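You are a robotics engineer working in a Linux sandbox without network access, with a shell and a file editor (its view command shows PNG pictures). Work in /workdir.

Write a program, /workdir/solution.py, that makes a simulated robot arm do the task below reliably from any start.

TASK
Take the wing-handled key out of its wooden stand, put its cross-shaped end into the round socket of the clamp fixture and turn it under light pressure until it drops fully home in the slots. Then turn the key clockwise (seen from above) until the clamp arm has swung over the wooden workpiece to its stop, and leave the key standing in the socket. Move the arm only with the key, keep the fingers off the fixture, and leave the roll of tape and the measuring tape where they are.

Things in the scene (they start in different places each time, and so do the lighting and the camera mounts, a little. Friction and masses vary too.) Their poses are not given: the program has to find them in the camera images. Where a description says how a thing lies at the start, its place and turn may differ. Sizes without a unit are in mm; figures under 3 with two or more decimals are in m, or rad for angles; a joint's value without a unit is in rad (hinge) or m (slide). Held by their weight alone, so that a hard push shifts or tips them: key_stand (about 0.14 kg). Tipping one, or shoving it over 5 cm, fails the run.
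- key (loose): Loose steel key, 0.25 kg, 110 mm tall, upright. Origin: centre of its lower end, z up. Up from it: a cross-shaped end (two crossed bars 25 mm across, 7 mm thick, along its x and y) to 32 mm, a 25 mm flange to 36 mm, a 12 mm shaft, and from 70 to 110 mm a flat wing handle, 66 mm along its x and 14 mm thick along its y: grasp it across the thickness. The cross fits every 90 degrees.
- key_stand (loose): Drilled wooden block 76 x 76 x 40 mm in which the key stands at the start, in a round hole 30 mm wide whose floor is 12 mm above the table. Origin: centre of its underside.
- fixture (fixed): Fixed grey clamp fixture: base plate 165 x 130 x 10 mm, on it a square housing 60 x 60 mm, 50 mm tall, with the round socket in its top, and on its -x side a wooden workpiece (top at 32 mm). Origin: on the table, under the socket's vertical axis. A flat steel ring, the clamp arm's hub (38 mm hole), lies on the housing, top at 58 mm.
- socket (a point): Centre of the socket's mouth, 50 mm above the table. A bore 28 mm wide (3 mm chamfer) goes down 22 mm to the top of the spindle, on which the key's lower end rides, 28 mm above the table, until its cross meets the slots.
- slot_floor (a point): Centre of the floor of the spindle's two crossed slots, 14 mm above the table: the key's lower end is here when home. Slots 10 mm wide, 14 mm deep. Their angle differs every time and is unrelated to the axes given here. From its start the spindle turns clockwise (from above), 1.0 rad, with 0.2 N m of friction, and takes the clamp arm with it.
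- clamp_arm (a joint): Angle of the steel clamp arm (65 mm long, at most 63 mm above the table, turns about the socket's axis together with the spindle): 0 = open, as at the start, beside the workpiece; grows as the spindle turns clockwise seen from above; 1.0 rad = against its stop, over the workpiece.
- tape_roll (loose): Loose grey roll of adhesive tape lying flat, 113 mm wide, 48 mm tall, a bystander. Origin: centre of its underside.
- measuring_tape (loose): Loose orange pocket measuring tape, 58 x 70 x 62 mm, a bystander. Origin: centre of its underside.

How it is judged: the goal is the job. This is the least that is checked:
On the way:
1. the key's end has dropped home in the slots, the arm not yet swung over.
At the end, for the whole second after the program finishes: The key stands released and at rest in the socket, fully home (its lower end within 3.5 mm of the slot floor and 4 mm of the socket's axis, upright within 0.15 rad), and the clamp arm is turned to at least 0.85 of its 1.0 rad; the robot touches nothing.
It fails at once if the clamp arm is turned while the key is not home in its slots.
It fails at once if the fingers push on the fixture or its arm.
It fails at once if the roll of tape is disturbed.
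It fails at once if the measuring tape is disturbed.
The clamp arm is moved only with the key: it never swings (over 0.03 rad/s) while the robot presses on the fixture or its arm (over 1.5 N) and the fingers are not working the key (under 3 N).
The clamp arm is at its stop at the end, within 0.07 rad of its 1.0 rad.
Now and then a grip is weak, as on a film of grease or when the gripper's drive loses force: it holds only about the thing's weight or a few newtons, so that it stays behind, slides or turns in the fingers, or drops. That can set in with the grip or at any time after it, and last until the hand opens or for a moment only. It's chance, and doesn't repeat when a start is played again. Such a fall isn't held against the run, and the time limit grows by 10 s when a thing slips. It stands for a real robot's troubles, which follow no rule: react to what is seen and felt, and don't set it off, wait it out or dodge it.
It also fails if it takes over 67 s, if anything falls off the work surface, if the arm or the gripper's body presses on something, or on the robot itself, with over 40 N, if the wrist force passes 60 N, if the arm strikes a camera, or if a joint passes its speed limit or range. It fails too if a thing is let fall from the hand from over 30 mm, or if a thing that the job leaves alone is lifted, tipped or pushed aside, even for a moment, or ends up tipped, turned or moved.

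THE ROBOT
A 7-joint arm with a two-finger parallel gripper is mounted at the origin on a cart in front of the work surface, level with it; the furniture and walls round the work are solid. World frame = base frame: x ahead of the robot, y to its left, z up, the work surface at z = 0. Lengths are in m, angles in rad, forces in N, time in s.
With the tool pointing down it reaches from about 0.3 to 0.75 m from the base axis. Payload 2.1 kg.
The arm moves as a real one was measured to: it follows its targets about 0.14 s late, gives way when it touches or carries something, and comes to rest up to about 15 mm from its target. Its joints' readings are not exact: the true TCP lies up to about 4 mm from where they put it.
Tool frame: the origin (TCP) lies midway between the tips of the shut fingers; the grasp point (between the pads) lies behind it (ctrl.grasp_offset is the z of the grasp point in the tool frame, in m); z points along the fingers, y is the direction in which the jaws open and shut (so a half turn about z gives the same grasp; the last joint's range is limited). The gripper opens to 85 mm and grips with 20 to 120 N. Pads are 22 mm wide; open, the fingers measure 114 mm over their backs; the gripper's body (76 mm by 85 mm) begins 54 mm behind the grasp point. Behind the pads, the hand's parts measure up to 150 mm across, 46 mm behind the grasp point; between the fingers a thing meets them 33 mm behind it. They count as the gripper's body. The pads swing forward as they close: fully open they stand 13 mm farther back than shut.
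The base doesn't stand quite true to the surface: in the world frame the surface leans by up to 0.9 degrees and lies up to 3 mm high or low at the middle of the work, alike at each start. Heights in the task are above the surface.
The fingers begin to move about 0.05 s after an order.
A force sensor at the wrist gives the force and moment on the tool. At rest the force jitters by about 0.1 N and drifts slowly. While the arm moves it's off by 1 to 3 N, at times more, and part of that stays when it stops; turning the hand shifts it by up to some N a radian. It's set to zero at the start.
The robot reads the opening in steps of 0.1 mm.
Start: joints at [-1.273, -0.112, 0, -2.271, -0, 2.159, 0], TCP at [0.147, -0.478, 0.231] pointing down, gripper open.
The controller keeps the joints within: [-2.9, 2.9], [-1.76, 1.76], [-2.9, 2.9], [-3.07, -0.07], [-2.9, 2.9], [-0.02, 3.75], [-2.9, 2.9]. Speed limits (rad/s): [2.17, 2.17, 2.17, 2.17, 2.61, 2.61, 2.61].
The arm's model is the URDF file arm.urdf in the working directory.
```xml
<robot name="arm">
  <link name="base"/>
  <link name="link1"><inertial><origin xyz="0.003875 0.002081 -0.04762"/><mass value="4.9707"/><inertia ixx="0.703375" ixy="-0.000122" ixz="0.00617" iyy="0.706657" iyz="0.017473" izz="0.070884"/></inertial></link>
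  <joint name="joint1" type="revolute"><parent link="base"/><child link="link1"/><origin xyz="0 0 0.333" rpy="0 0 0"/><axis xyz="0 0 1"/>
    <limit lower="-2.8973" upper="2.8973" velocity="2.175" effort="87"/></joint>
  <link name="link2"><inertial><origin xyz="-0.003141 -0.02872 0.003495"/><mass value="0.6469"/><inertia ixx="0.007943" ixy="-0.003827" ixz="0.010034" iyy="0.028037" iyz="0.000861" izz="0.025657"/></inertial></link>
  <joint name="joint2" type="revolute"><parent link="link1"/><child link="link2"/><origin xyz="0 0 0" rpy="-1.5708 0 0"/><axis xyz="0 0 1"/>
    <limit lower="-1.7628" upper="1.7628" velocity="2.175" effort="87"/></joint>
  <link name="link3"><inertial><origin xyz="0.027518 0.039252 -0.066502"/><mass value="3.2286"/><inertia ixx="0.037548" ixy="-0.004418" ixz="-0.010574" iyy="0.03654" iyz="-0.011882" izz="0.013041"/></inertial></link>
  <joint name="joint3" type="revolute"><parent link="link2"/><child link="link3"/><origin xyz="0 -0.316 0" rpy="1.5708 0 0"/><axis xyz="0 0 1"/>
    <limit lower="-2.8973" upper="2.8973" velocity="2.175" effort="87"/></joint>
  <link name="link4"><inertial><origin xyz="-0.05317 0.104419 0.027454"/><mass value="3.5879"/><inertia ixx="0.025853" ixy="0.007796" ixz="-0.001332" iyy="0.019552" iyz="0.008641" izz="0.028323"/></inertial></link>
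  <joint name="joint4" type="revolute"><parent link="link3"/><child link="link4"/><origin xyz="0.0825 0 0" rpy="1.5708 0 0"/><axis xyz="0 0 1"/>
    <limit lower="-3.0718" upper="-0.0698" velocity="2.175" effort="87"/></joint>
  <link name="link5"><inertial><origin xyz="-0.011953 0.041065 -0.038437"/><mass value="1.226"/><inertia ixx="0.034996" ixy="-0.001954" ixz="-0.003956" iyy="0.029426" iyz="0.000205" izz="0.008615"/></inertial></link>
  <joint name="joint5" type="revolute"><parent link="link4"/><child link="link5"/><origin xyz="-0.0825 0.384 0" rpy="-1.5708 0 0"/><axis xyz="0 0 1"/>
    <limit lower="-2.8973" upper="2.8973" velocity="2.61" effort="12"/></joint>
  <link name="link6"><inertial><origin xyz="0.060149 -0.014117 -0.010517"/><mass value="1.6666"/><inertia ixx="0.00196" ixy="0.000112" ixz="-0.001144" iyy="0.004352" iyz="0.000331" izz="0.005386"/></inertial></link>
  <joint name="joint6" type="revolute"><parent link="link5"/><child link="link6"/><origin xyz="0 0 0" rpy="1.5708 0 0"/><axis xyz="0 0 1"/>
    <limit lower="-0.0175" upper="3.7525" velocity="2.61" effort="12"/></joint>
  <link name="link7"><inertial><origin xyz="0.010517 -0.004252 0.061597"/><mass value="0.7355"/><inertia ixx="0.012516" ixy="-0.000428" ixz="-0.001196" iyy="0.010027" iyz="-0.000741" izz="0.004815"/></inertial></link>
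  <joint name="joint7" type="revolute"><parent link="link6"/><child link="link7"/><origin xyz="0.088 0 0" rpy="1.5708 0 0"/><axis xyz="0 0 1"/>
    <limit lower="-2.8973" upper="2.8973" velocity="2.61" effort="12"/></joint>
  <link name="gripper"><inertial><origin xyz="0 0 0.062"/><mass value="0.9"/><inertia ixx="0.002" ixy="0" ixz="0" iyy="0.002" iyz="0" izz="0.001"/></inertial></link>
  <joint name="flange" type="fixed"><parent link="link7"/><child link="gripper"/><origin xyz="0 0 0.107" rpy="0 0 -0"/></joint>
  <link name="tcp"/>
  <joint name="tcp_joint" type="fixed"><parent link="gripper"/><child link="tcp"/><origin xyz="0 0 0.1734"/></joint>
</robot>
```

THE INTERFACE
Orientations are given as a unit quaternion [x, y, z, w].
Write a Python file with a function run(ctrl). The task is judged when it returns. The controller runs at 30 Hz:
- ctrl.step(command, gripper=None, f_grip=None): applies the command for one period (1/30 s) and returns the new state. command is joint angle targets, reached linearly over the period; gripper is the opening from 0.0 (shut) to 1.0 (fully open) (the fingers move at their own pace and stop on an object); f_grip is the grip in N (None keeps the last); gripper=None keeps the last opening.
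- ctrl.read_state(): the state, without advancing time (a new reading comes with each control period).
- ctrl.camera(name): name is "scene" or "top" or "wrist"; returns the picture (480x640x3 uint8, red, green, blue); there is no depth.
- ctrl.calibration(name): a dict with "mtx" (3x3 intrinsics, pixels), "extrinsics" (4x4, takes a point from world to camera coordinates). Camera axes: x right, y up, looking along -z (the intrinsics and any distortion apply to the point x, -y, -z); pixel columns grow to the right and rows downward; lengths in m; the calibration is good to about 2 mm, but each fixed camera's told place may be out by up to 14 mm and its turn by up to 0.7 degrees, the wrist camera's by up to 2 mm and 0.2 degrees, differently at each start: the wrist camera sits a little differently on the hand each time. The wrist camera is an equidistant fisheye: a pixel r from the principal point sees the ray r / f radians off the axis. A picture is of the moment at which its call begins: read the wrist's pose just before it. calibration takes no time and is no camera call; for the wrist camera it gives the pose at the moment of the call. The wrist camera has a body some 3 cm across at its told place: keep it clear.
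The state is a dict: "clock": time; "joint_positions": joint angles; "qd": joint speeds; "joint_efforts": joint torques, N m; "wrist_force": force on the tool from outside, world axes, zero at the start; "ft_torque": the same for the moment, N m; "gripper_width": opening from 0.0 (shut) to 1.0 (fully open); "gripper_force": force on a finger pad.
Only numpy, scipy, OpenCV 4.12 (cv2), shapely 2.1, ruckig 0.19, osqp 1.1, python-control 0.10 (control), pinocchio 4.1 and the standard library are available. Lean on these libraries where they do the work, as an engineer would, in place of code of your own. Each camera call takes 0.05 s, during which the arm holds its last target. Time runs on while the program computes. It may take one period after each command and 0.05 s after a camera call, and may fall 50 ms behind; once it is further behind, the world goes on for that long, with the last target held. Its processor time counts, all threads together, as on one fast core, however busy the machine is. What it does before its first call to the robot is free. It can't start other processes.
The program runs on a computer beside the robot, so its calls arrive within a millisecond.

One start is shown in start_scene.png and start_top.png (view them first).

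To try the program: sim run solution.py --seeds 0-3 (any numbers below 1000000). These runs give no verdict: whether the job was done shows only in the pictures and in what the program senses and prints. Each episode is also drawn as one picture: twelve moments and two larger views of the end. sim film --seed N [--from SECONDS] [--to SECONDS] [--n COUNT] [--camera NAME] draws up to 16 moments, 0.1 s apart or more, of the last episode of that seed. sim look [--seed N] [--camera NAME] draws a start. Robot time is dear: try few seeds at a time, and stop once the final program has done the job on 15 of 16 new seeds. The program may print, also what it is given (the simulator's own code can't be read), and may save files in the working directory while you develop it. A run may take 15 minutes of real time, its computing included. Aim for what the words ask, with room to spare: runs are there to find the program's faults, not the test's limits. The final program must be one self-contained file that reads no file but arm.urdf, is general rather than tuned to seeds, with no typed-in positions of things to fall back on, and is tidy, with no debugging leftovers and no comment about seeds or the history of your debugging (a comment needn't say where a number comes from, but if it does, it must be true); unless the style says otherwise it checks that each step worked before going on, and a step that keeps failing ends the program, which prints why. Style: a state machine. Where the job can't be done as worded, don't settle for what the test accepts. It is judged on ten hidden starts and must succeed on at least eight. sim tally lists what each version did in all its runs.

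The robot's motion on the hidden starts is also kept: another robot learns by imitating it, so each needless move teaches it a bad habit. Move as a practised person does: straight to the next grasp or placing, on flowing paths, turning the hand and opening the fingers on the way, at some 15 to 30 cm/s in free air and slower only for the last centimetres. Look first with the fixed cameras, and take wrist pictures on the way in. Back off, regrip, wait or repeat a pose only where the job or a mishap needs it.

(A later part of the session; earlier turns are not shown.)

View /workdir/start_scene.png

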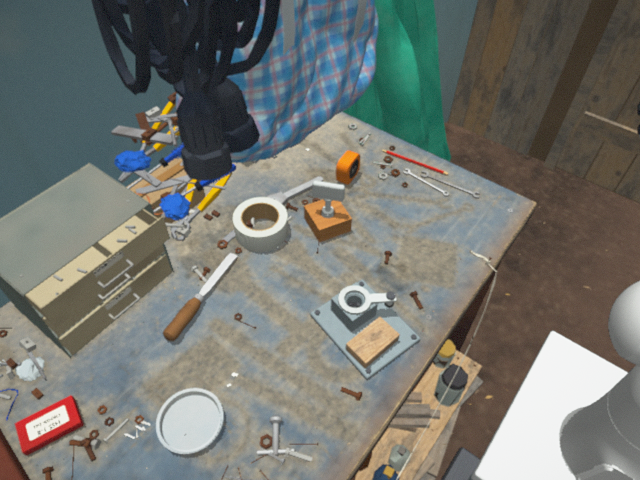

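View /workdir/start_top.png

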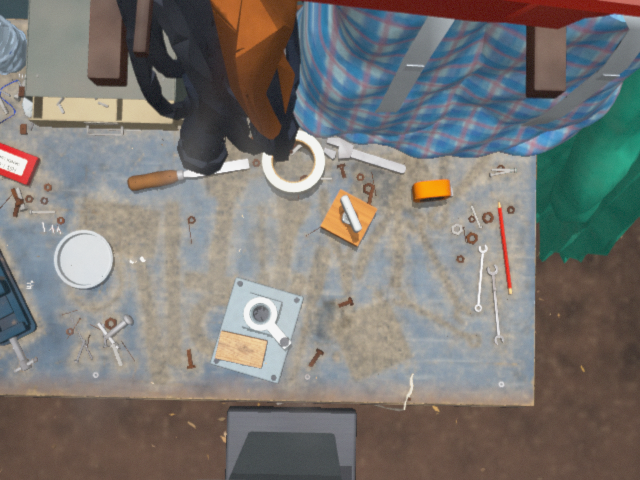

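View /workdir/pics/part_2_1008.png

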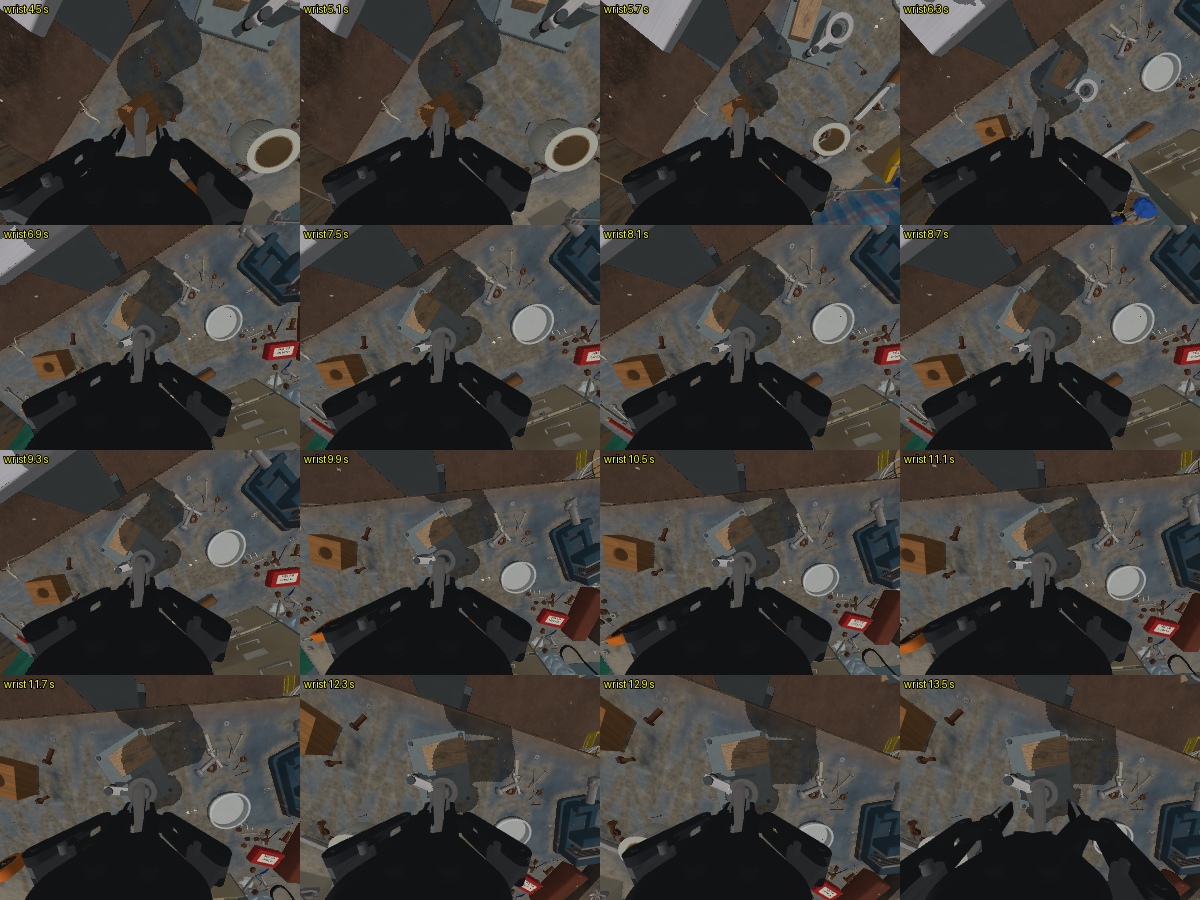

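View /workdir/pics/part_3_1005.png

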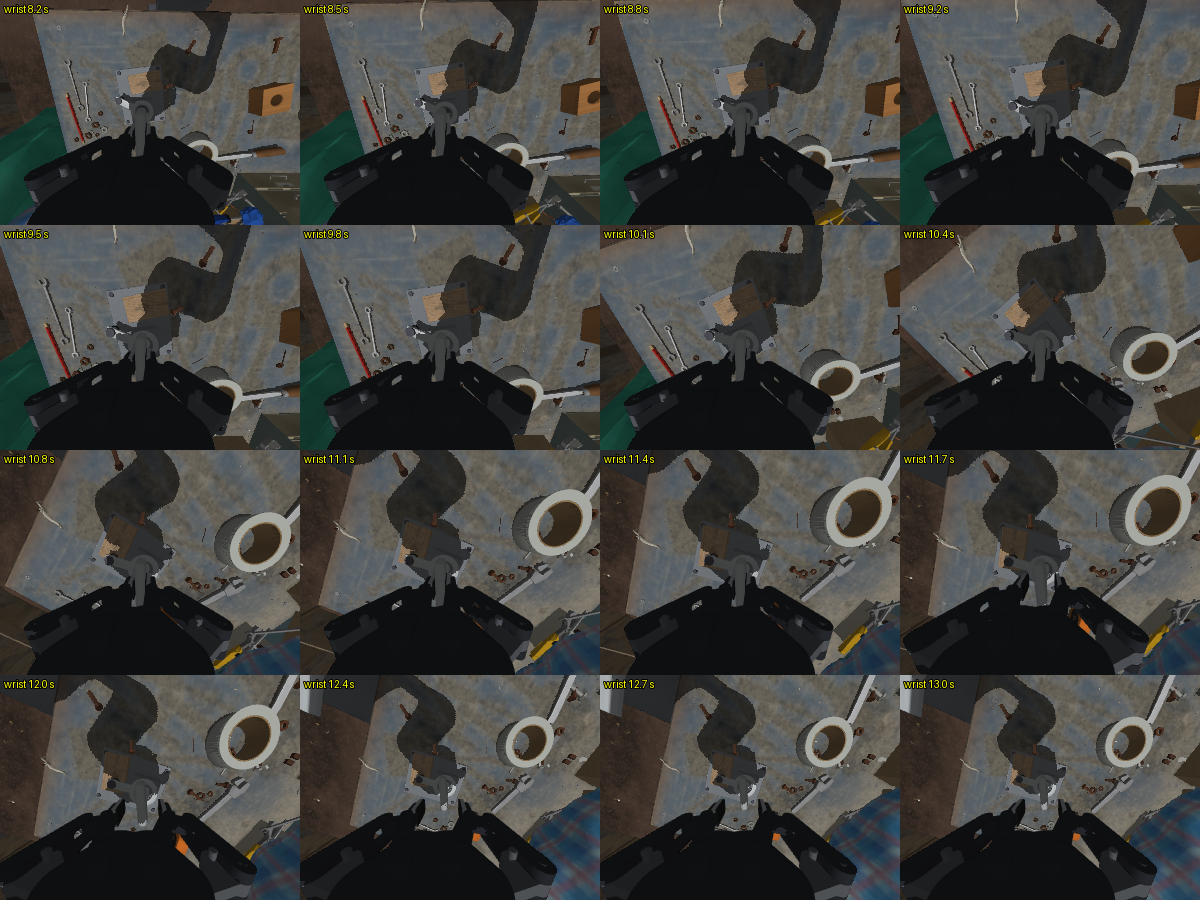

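```bash
cd /workdir && sim run dev/logged.py --seeds 1008; cat dev/p_log.py; cat dev/show.py; ls dev
```

```text
seed 1008: ran (24.64 s, 0.62 s of it while the program computed)
  peaks (forces smoothed over 0.04 s; joint_speed as a share of its limit): {'wrist_N': 9.49, 'joint_speed': 0.37}
  printed:
      0.0 s  survey
      0.1 s  reach
       key [ 0.4187 -0.1455  0.0174 -0.8893] 0.9285714285714286 [0.0002 0.0001 0.0009 0.0044] [ 0.0007 -0.0015  0.0054  0.0183]
       key [ 0.419  -0.146   0.0172 -0.8901] 0.837037037037037 [0.0001 0.0002 0.0006 0.0039] [ 0.0003 -0.0005 -0.0002 -0.0008]
      2.4 s  grasp
       grasp [-0.0002  0.0006 -0.0115  0.      0.    ] [ 0.0002  0.0006 -0.0113 -0.0013 -0.0034] 0.8850574712643678
      3.2 s  carry
       held [-0.      0.      0.0001 -0.0004 -0.0001] 0.9310344827586207
       held [ 0.     -0.      0.0002 -0.0015 -0.0002] 0.9195402298850575
       held [ 0.0001 -0.      0.0002 -0.0004 -0.0006] 0.9310344827586207
       held [ 0.0001 -0.      0.0002 -0.0006 -0.0004] 0.9310344827586207
       held [ 0.0001 -0.      0.0002 -0.0001 -0.0005] 0.6666666666666666
            [ 0.0001  0.      0.0004 -0.0003 -0.0006] 0.6666666666666666
       clamp [0.4622 0.1528 0.0031 4.5877] 0.8053097345132744 [0.0002 0.0002 0.001  0.0055] [-0.0014 -0.0002 -0.0021  0.0045]
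      5.2 s  insert
       held [ 0.0001  0.      0.0001 -0.0001 -0.0007] 0.7701149425287356
            [ 0.0001  0.      0.0002 -0.0003 -0.001 ] 0.7471264367816092
       clamp [0.4624 0.1528 0.0019 4.5909] 0.75 [0.0002 0.0002 0.001  0.0056] [ 0.0002  0.     -0.0013  0.0033]
      6.1 s  seek
       seek 0.02865727202764004 0.7878856420327427 0.01466148333788364
       held [ 0.0001 -0.      0.0004 -0.0052 -0.0012] 0.5795454545454546
            [-0.0056  0.      0.0019 -0.1273 -0.0011] 0.7142857142857143
      8.3 s  the key has moved in the fingers by 6 mm and 0.13 rad
      8.3 s  cannot confirm that the key is home
      8.3 s  regrip_in_socket
      8.3 s  regrip
       key [0.4655 0.1531 0.0158 0.311 ] 0.5158730158730159 [0.0004 0.0001 0.0011 0.0042] [ 0.003   0.0003 -0.0041  0.0033]
      8.7 s  grasp
       grasp [ 0.0001  0.0003 -0.0113  0.      0.    ] [ 0.0002  0.0006 -0.0114 -0.0023 -0.0034] 0.5632183908045977
      9.2 s  seek
       seek 0.0 -3.684607467413503e-06 0.014046409446782482
       held [ 0.     -0.      0.     -0.0013 -0.0001] 0.5747126436781609
            [-0.0063  0.      0.0014 -0.1314 -0.0002] 0.7012987012987013
      9.4 s  the key has moved in the fingers by 6 mm and 0.13 rad
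      9.4 s  cannot confirm that the key is home
      9.4 s  regrip_in_socket
      9.4 s  regrip
       key [0.4655 0.153  0.0162 0.3148] 0.5725806451612904 [0.0003 0.0001 0.0011 0.0045] [ 0.0031  0.0002 -0.0036  0.0042]
      9.7 s  grasp
       grasp [-0.      0.0003 -0.0116  0.      0.    ] [ 0.0001  0.0006 -0.0114 -0.0017 -0.003 ] 0.5172413793103449
     10.2 s  seek
       seek 0.0 9.133519885962116e-07 0.014194739754515559
       held [-0.      0.     -0.     -0.0009 -0.0002] 0.5517241379310345
            [-0.0063  0.      0.0013 -0.1292  0.0001] 0.6883116883116883
     10.3 s  the key has moved in the fingers by 6 mm and 0.13 rad
     10.3 s  cannot confirm that the key is home
     10.3 s  regrip_in_socket
     10.3 s  regrip
       key [0.4653 0.1532 0.0159 0.319 ] 0.5793650793650794 [0.0003 0.0001 0.0011 0.0043] [ 0.0028  0.0004 -0.0039  0.0042]
     10.7 s  grasp
       grasp [-0.0004  0.0001 -0.0112  0.      0.    ] [-0.0002  0.0006 -0.0113 -0.0024 -0.0035] 0.5909090909090909
     11.1 s  seek
       seek 0.0 6.202461884097232e-07 0.014223949554438328
       held [ 0.      0.      0.     -0.0006 -0.0003] 0.5454545454545454
            [-0.0063  0.      0.0013 -0.1277 -0.0003] 0.6883116883116883
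     11.3 s  the key has moved in the fingers by 6 mm and 0.13 rad
     11.3 s  cannot confirm that the key is home
     11.3 s  regrip_in_socket
     11.3 s  regrip
       key [0.4653 0.1532 0.0157 0.3232] 0.47619047619047616 [0.0003 0.0001 0.0011 0.0044] [ 0.0028  0.0004 -0.0041  0.0044]
     11.7 s  the key is not where it was expected
     11.7 s  search
       spot [ 0.516   0.182   0.028   0.5585 -0.27    1.5708] -81.417625
     15.6 s  reach
       key [0.4639 0.1532 0.02   0.3248] 0.58 [0.0009 0.0003 0.0036 0.0075] [ 0.0015  0.0004 -0.0029  0.0455]
       key [0.465  0.1532 0.0168 0.3229] 0.6335877862595419 [0.0004 0.0001 0.0009 0.0052] [ 0.001  -0.     -0.0032 -0.0019]
     19.2 s  grasp
       grasp [-0.0005  0.0005 -0.0114  0.      0.    ] [-0.0002  0.0005 -0.0109 -0.0029 -0.0049] 0.6022727272727273
     20.2 s  seek
       seek 0.0 -2.6192409616210277e-06 0.014436394943737774
       held [-0.      0.      0.0001 -0.0021 -0.0006] 0.6363636363636364
            [-0.0063  0.      0.0017 -0.1386 -0.001 ] 0.6753246753246753
     20.4 s  turn
       turn 1.086331613888966 1.1390300189947524
     22.2 s  release
       key [ 0.4627  0.1535  0.0182 -0.7747] 0.648854961832061 [0.0003 0.0004 0.001  0.006 ] [-0.0013  0.0026  0.0019  0.0487]
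        [0.4625 0.153  0.0017 3.5903] 0.7238095238095238 [0.0002 0.0003 0.0008 0.0059]
     23.3 s  clamp arm at 1.00 rad, key's end 16 mm above the table
     23.3 s  done: the key stands home in the socket and the clamp arm is at its stop
    /workdir/data/run_217853439.pkl
seed 1008 drawn, picture: /workdir/pics/film_83_1008.png
1 run

_run=run
class _Spy:
    def __init__(s,c): s.c=c;s.log=[];s.pics=[];s.grasp_offset=c.grasp_offset;s.fits=[]
    def step(s,q,gripper=None,f_grip=None):
        st=s.c.step(q,gripper=gripper,f_grip=f_grip); a=_ARM[0]
        s.log.append((np.array(q),st,gripper,a.planned(a.now+PERIOD),a.point.copy(),a.lift));return st
    def read_state(s): return s.c.read_state()
    def calibration(s,n): return s.c.calibration(n)
    def camera(s,n):
        st=s.c.read_state();c=s.c.calibration(n);im=s.c.camera(n);s.pics.append((n,im,c,st));return im
_ARM=[];_ai=Arm.__init__
def _init(self,c): _ai(self,c);_ARM.append(self)
Arm.__init__=_init
def run(ctrl):
    import pickle,time,hashlib
    np.set_printoptions(precision=4,suppress=True,linewidth=200)
    spy=_Spy(ctrl)
    global fit_outline
    _f=fit_outline
    def fit_outline(view,shape,place,guess,spread,hidden=None):
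        global DBG
        DBG=None;t=time.process_time();r=_f(view,shape,place,guess,spread,hidden)
        spy.fits.append((len(spy.pics)-1,getattr(shape,'__name__',''),np.array(guess),np.array(spread),r,DBG,time.process_time()-t));return r
    try: _run(spy)
    finally:
        n='/workdir/data/run_%d.pkl'%(time.time_ns()//1000000%10**9); print(n)
        pickle.dump(dict(log=spy.log,pics=spy.pics,fits=spy.fits),open(n,'wb'))
import sys,glob,pickle,os
from lib import *
from head import fk
import matplotlib; matplotlib.use('Agg'); import matplotlib.pyplot as plt
def load(k): return pickle.load(open(k if isinstance(k,str) else sorted(glob.glob('data/run_*.pkl'),key=os.path.getmtime)[k],'rb'))
def draw(im,dbg,sc=2,half=120,txt=''):
    px,n,f,m,s=dbg; c=np.clip(px.mean(0).round().astype(int),half,(640-half,480-half))
    o=c-half; a=cv2.resize(im[o[1]:o[1]+2*half,o[0]:o[0]+2*half],None,fx=sc,fy=sc,interpolation=cv2.INTER_CUBIC)
    for p,mm,ss in zip(px,m,s):
        cv2.circle(a,tuple(((p-o+.5)*sc-.5).round().astype(int)),1,(0,255,0) if abs(mm)<1 and ss>.3 else (255,0,0),-1)
    cv2.putText(a,txt,(4,16),0,.5,(255,255,0),1)
    return a[...,::-1]
def sheet(T,n,name):
    T=T+[T[0]*0]*(-len(T)%n); cv2.imwrite(name,np.vstack([np.hstack(T[i:i+n]) for i in range(0,len(T),n)]))
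if __name__=='__main__':
    k=sys.argv[1]; d=load(int(k) if len(k)<5 else 'data/run_%s.pkl'%k); L=d['log']
    t0,t1=(float(sys.argv[2]),float(sys.argv[3])) if len(sys.argv)>2 else (0,99)
    sheet([draw(d['pics'][f[0]][1],f[5],1.6,txt='%.2f %s %.2f %dms'%(d['pics'][f[0]][3]['clock'],f[1],f[4][1],f[6]*1e3)) for f in d['fits'] if f[5] and t0<d['pics'][f[0]][3]['clock']<t1][:25],5,'dev/a.png')
    L=[l for l in L if t0<l[1]['clock']<t1]
    t=np.array([l[1]['clock'] for l in L]);H=[fk(l[1]['joint_positions']) for l in L]
    P=np.array([transform(h,l[4]) for h,l in zip(H,L)]);R=np.array([l[3] for l in L]);tcp=np.array([h[:3,3] for h in H])
    yaw=np.array([np.arctan2(h[1,0],h[0,0]) for h in H])
    f,a=plt.subplots(4,2,figsize=(18,12));a=a.ravel()
    a[0].plot(t,1e3*(P-R[:,:3]));a[0].plot(t,100*wrap(yaw-R[:,3]));a[0].set_title('err mm, crad');a[0].set_ylim(-6,6)
    a[1].plot(t,P[:,2]);a[1].set_title('z')
    a[2].plot(t,[l[1]['wrist_force'] for l in L]);a[3].plot(t,[l[1]['ft_torque'] for l in L])
    a[4].plot(t,[[l[1]['gripper_width']*85,l[1]['gripper_force']] for l in L]);a[5].plot(t,yaw)
    a[6].plot(t[1:],np.linalg.norm(np.diff(tcp,axis=0),axis=1)/np.diff(t));a[6].set_title('speed');a[7].plot(t,[np.degrees(h[:2,2]) for h in H]);a[7].set_title('tilt')
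    for x in a:x.grid()
    plt.tight_layout();plt.savefig('dev/b.png')
a.png
b.png
build.sh
c.png
c0.py
cal.py
cal2.py
cal3.py
coarse.py
drop.py
drops.txt
e1.py
err.py
grab.py
head.py
id1.py
inj0.py
inj1.py
inj2.py
inj3.py
inj4.py
inj5.py
inj6.py
injA.py
injB.py
injC.py
js.py
lib.py
logged.py
m0.png
m1.png
neg.py
out.txt
p_arm.py
p_drop.py
p_geo.py
p_head.py
p_inj.py
p_job.py
p_log.py
p_s0.py
p_things.py
p_view.py
plant.py
ren.py
show.py
sig.py
slips.py
t_arm.py
t_c.py
t_f.py
t_h.py
t_v.py
tri.py
v1.py
vh.py
z.py
z2.py
z3.py
```

```bash
cd /workdir && python3 dev/show.py -1 4.5 12 && python3 - <<'E'
import sys; sys.path.insert(0,'dev')
from show import *
d=load(-1)
T=[]
for i,(n,im,c,st) in enumerate(d['pics']):
    if n=='wrist' and 5<st['clock']<9:
        print(i,st['clock'])
        a=im[170:370,220:420]; a=np.clip(a.astype(float)*2.2,0,255).astype(np.uint8)
        T.append(cv2.resize(a,None,fx=3,fy=3,interpolation=cv2.INTER_CUBIC)[...,::-1])
sheet(T,3,'dev/c.png')
E
```

View /workdir/dev/a.png

View /workdir/dev/c.png

```text
8 5.125
9 5.4417
10 8.2917
11 8.6417
```

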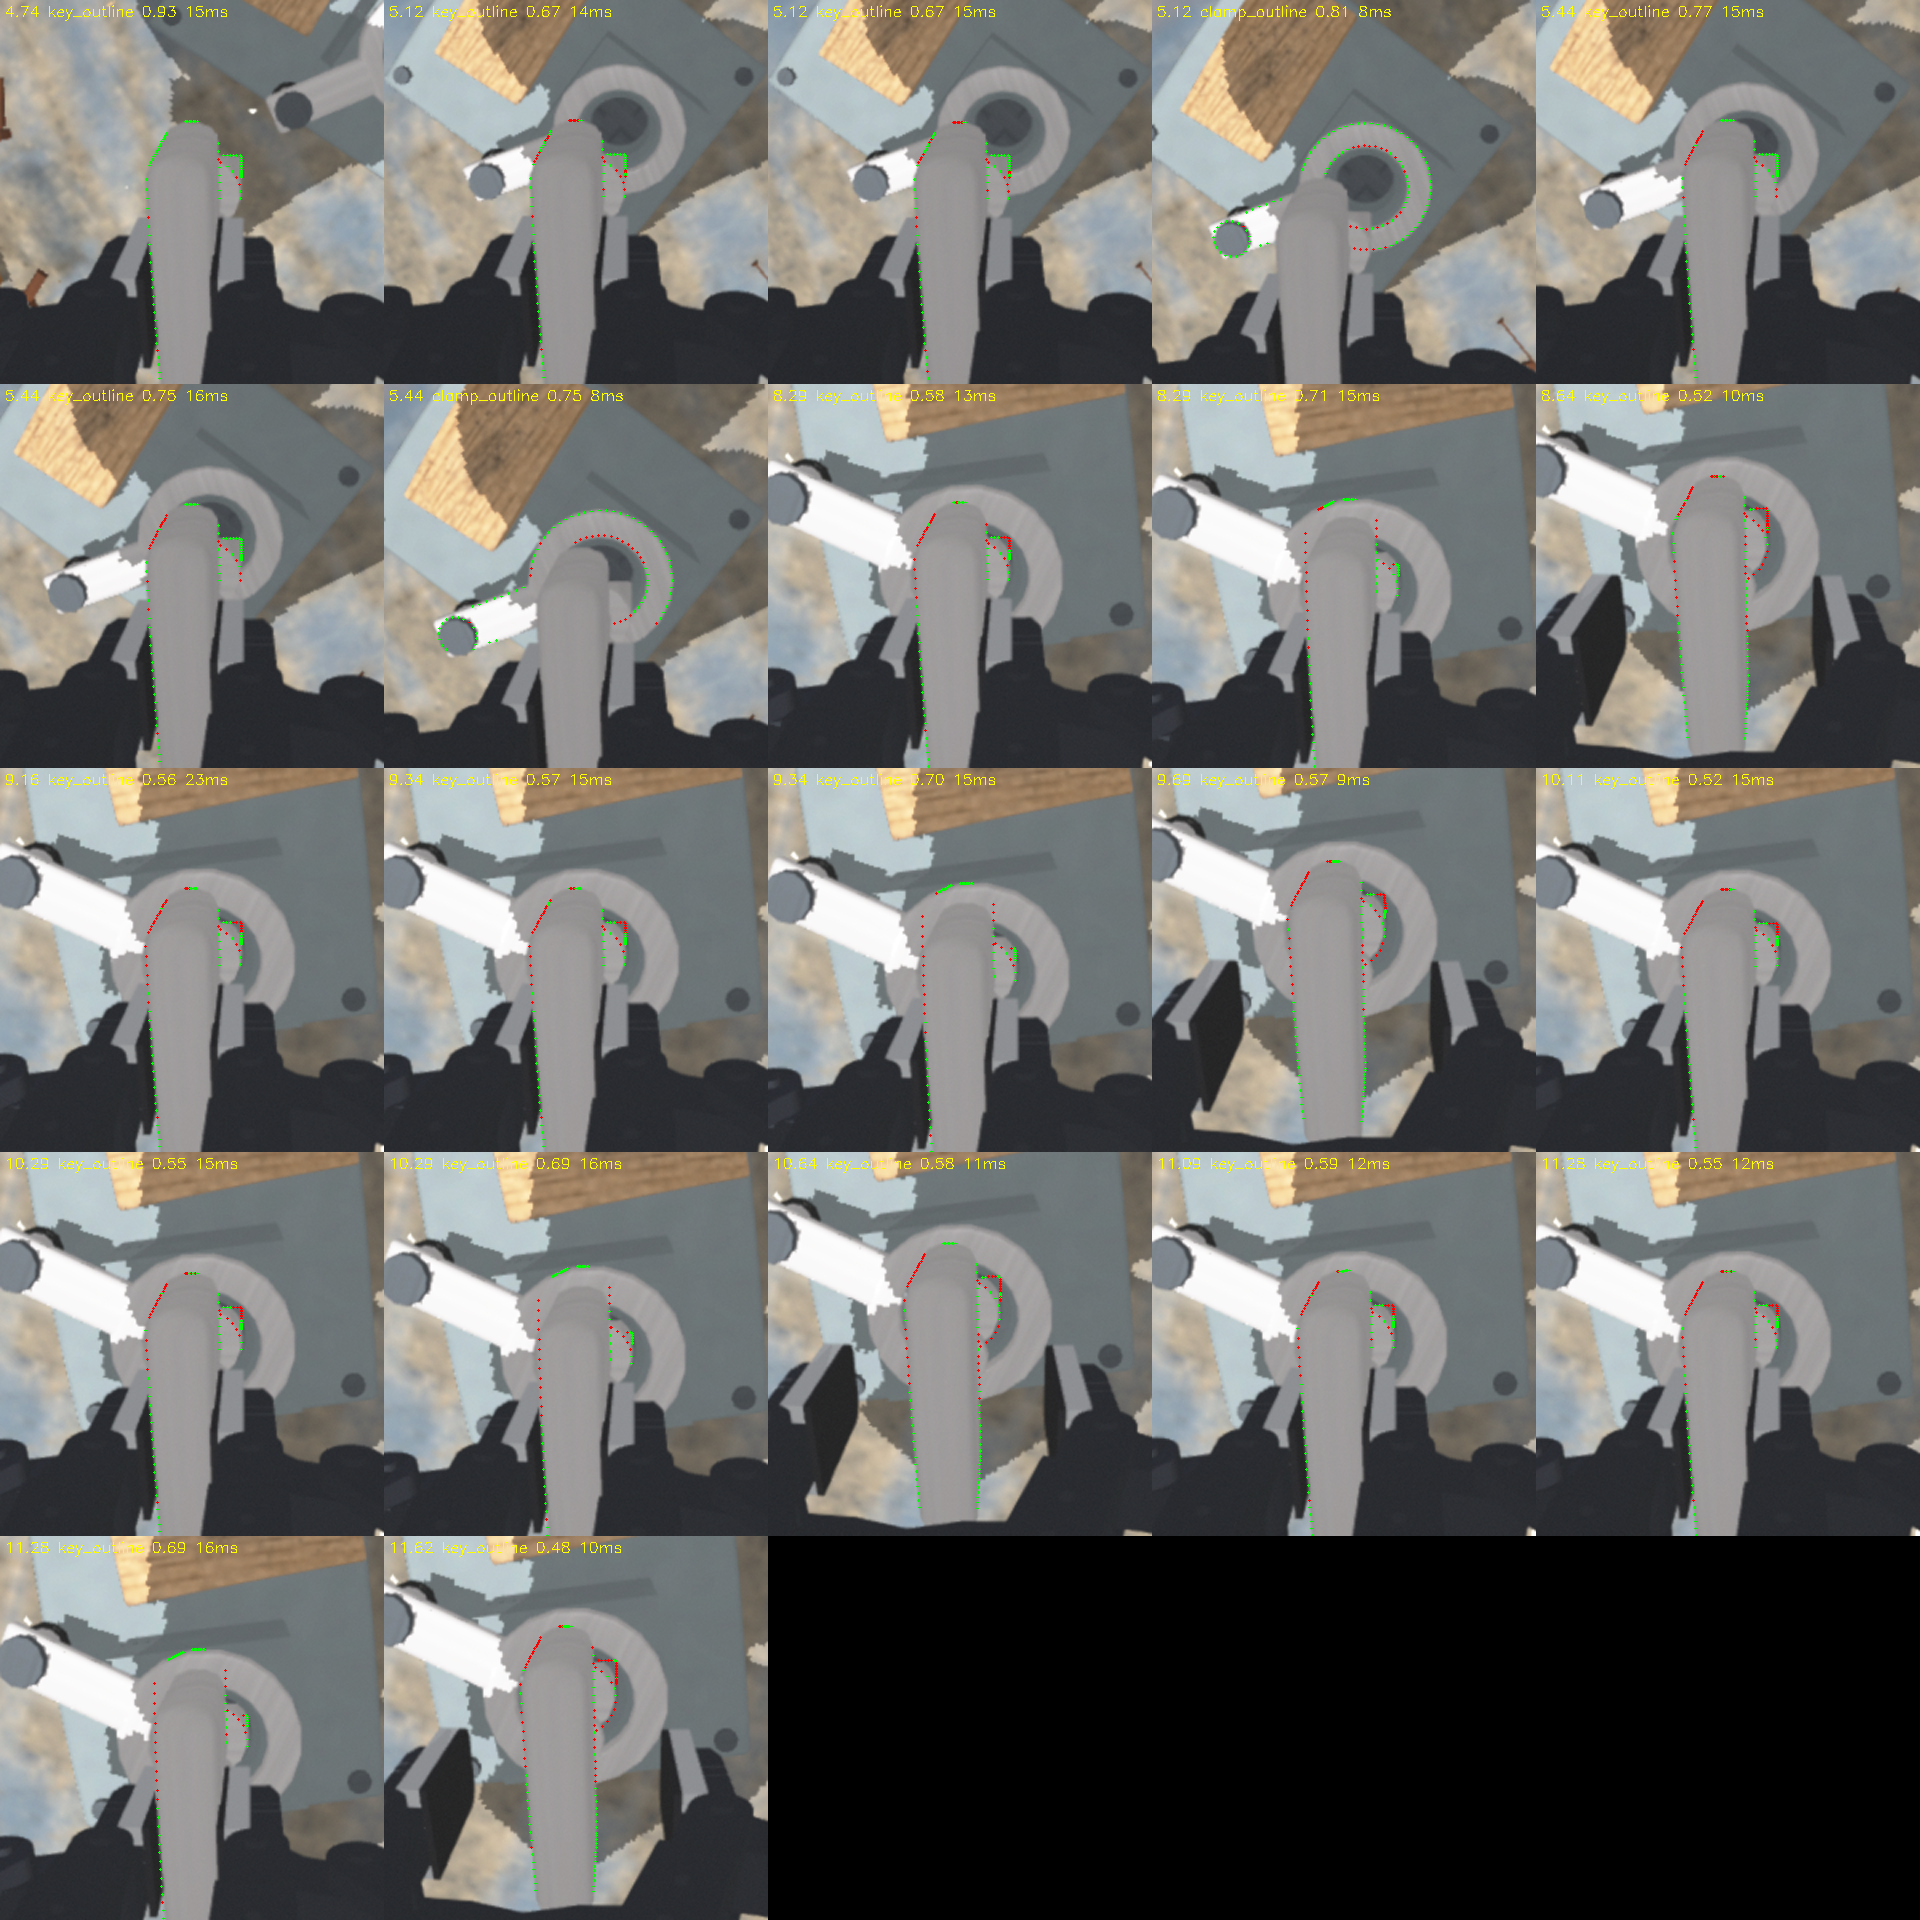

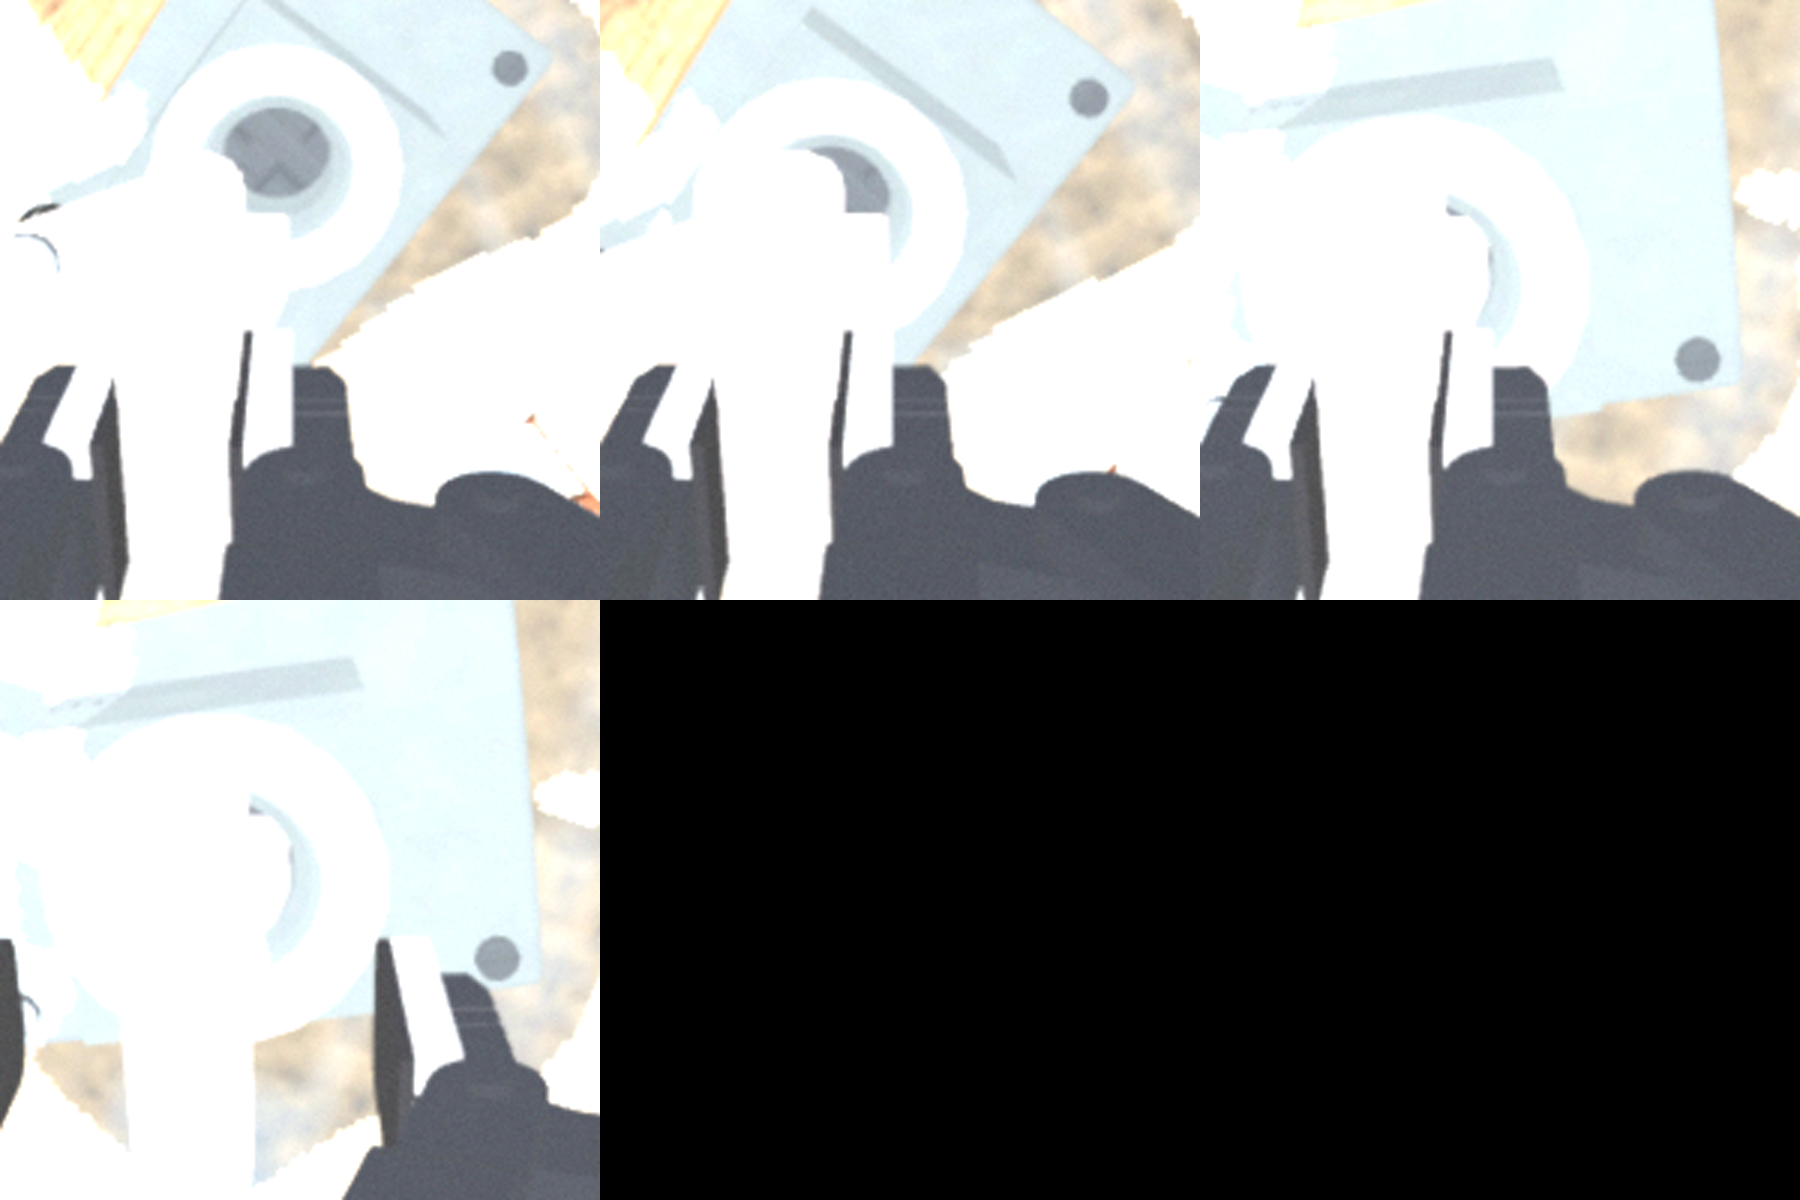

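```bash
cd /workdir && sim film --seed 1008 --from 5.3 --to 6.2 --n 4 --camera wrist && python3 - <<'E'
import cv2,numpy as np,glob,os
im=cv2.imread('pics/part_2_1008.png')
T=[]
for k in (1,2,4,5,6,7,9,10,11,12):
    a=im[225*(k//4):225*(k//4+1),300*(k%4):300*(k%4+1)][85:165,105:185]
    a=np.clip(a.astype(float)*2,0,255).astype(np.uint8)
    a=cv2.resize(a,None,fx=4.5,fy=4.5,interpolation=cv2.INTER_CUBIC); cv2.putText(a,'%.1f'%(4.5+.6*k),(4,20),0,.7,(0,255,255),2);T.append(a)
cv2.imwrite('dev/c.png',np.vstack([np.hstack(T[:5]),np.hstack(T[5:])]))
E
python3 dev/show.py -1 3 8.4
```

View /workdir/dev/c.png

View /workdir/dev/b.png

```text
picture: /workdir/pics/part_4_1008.png
```

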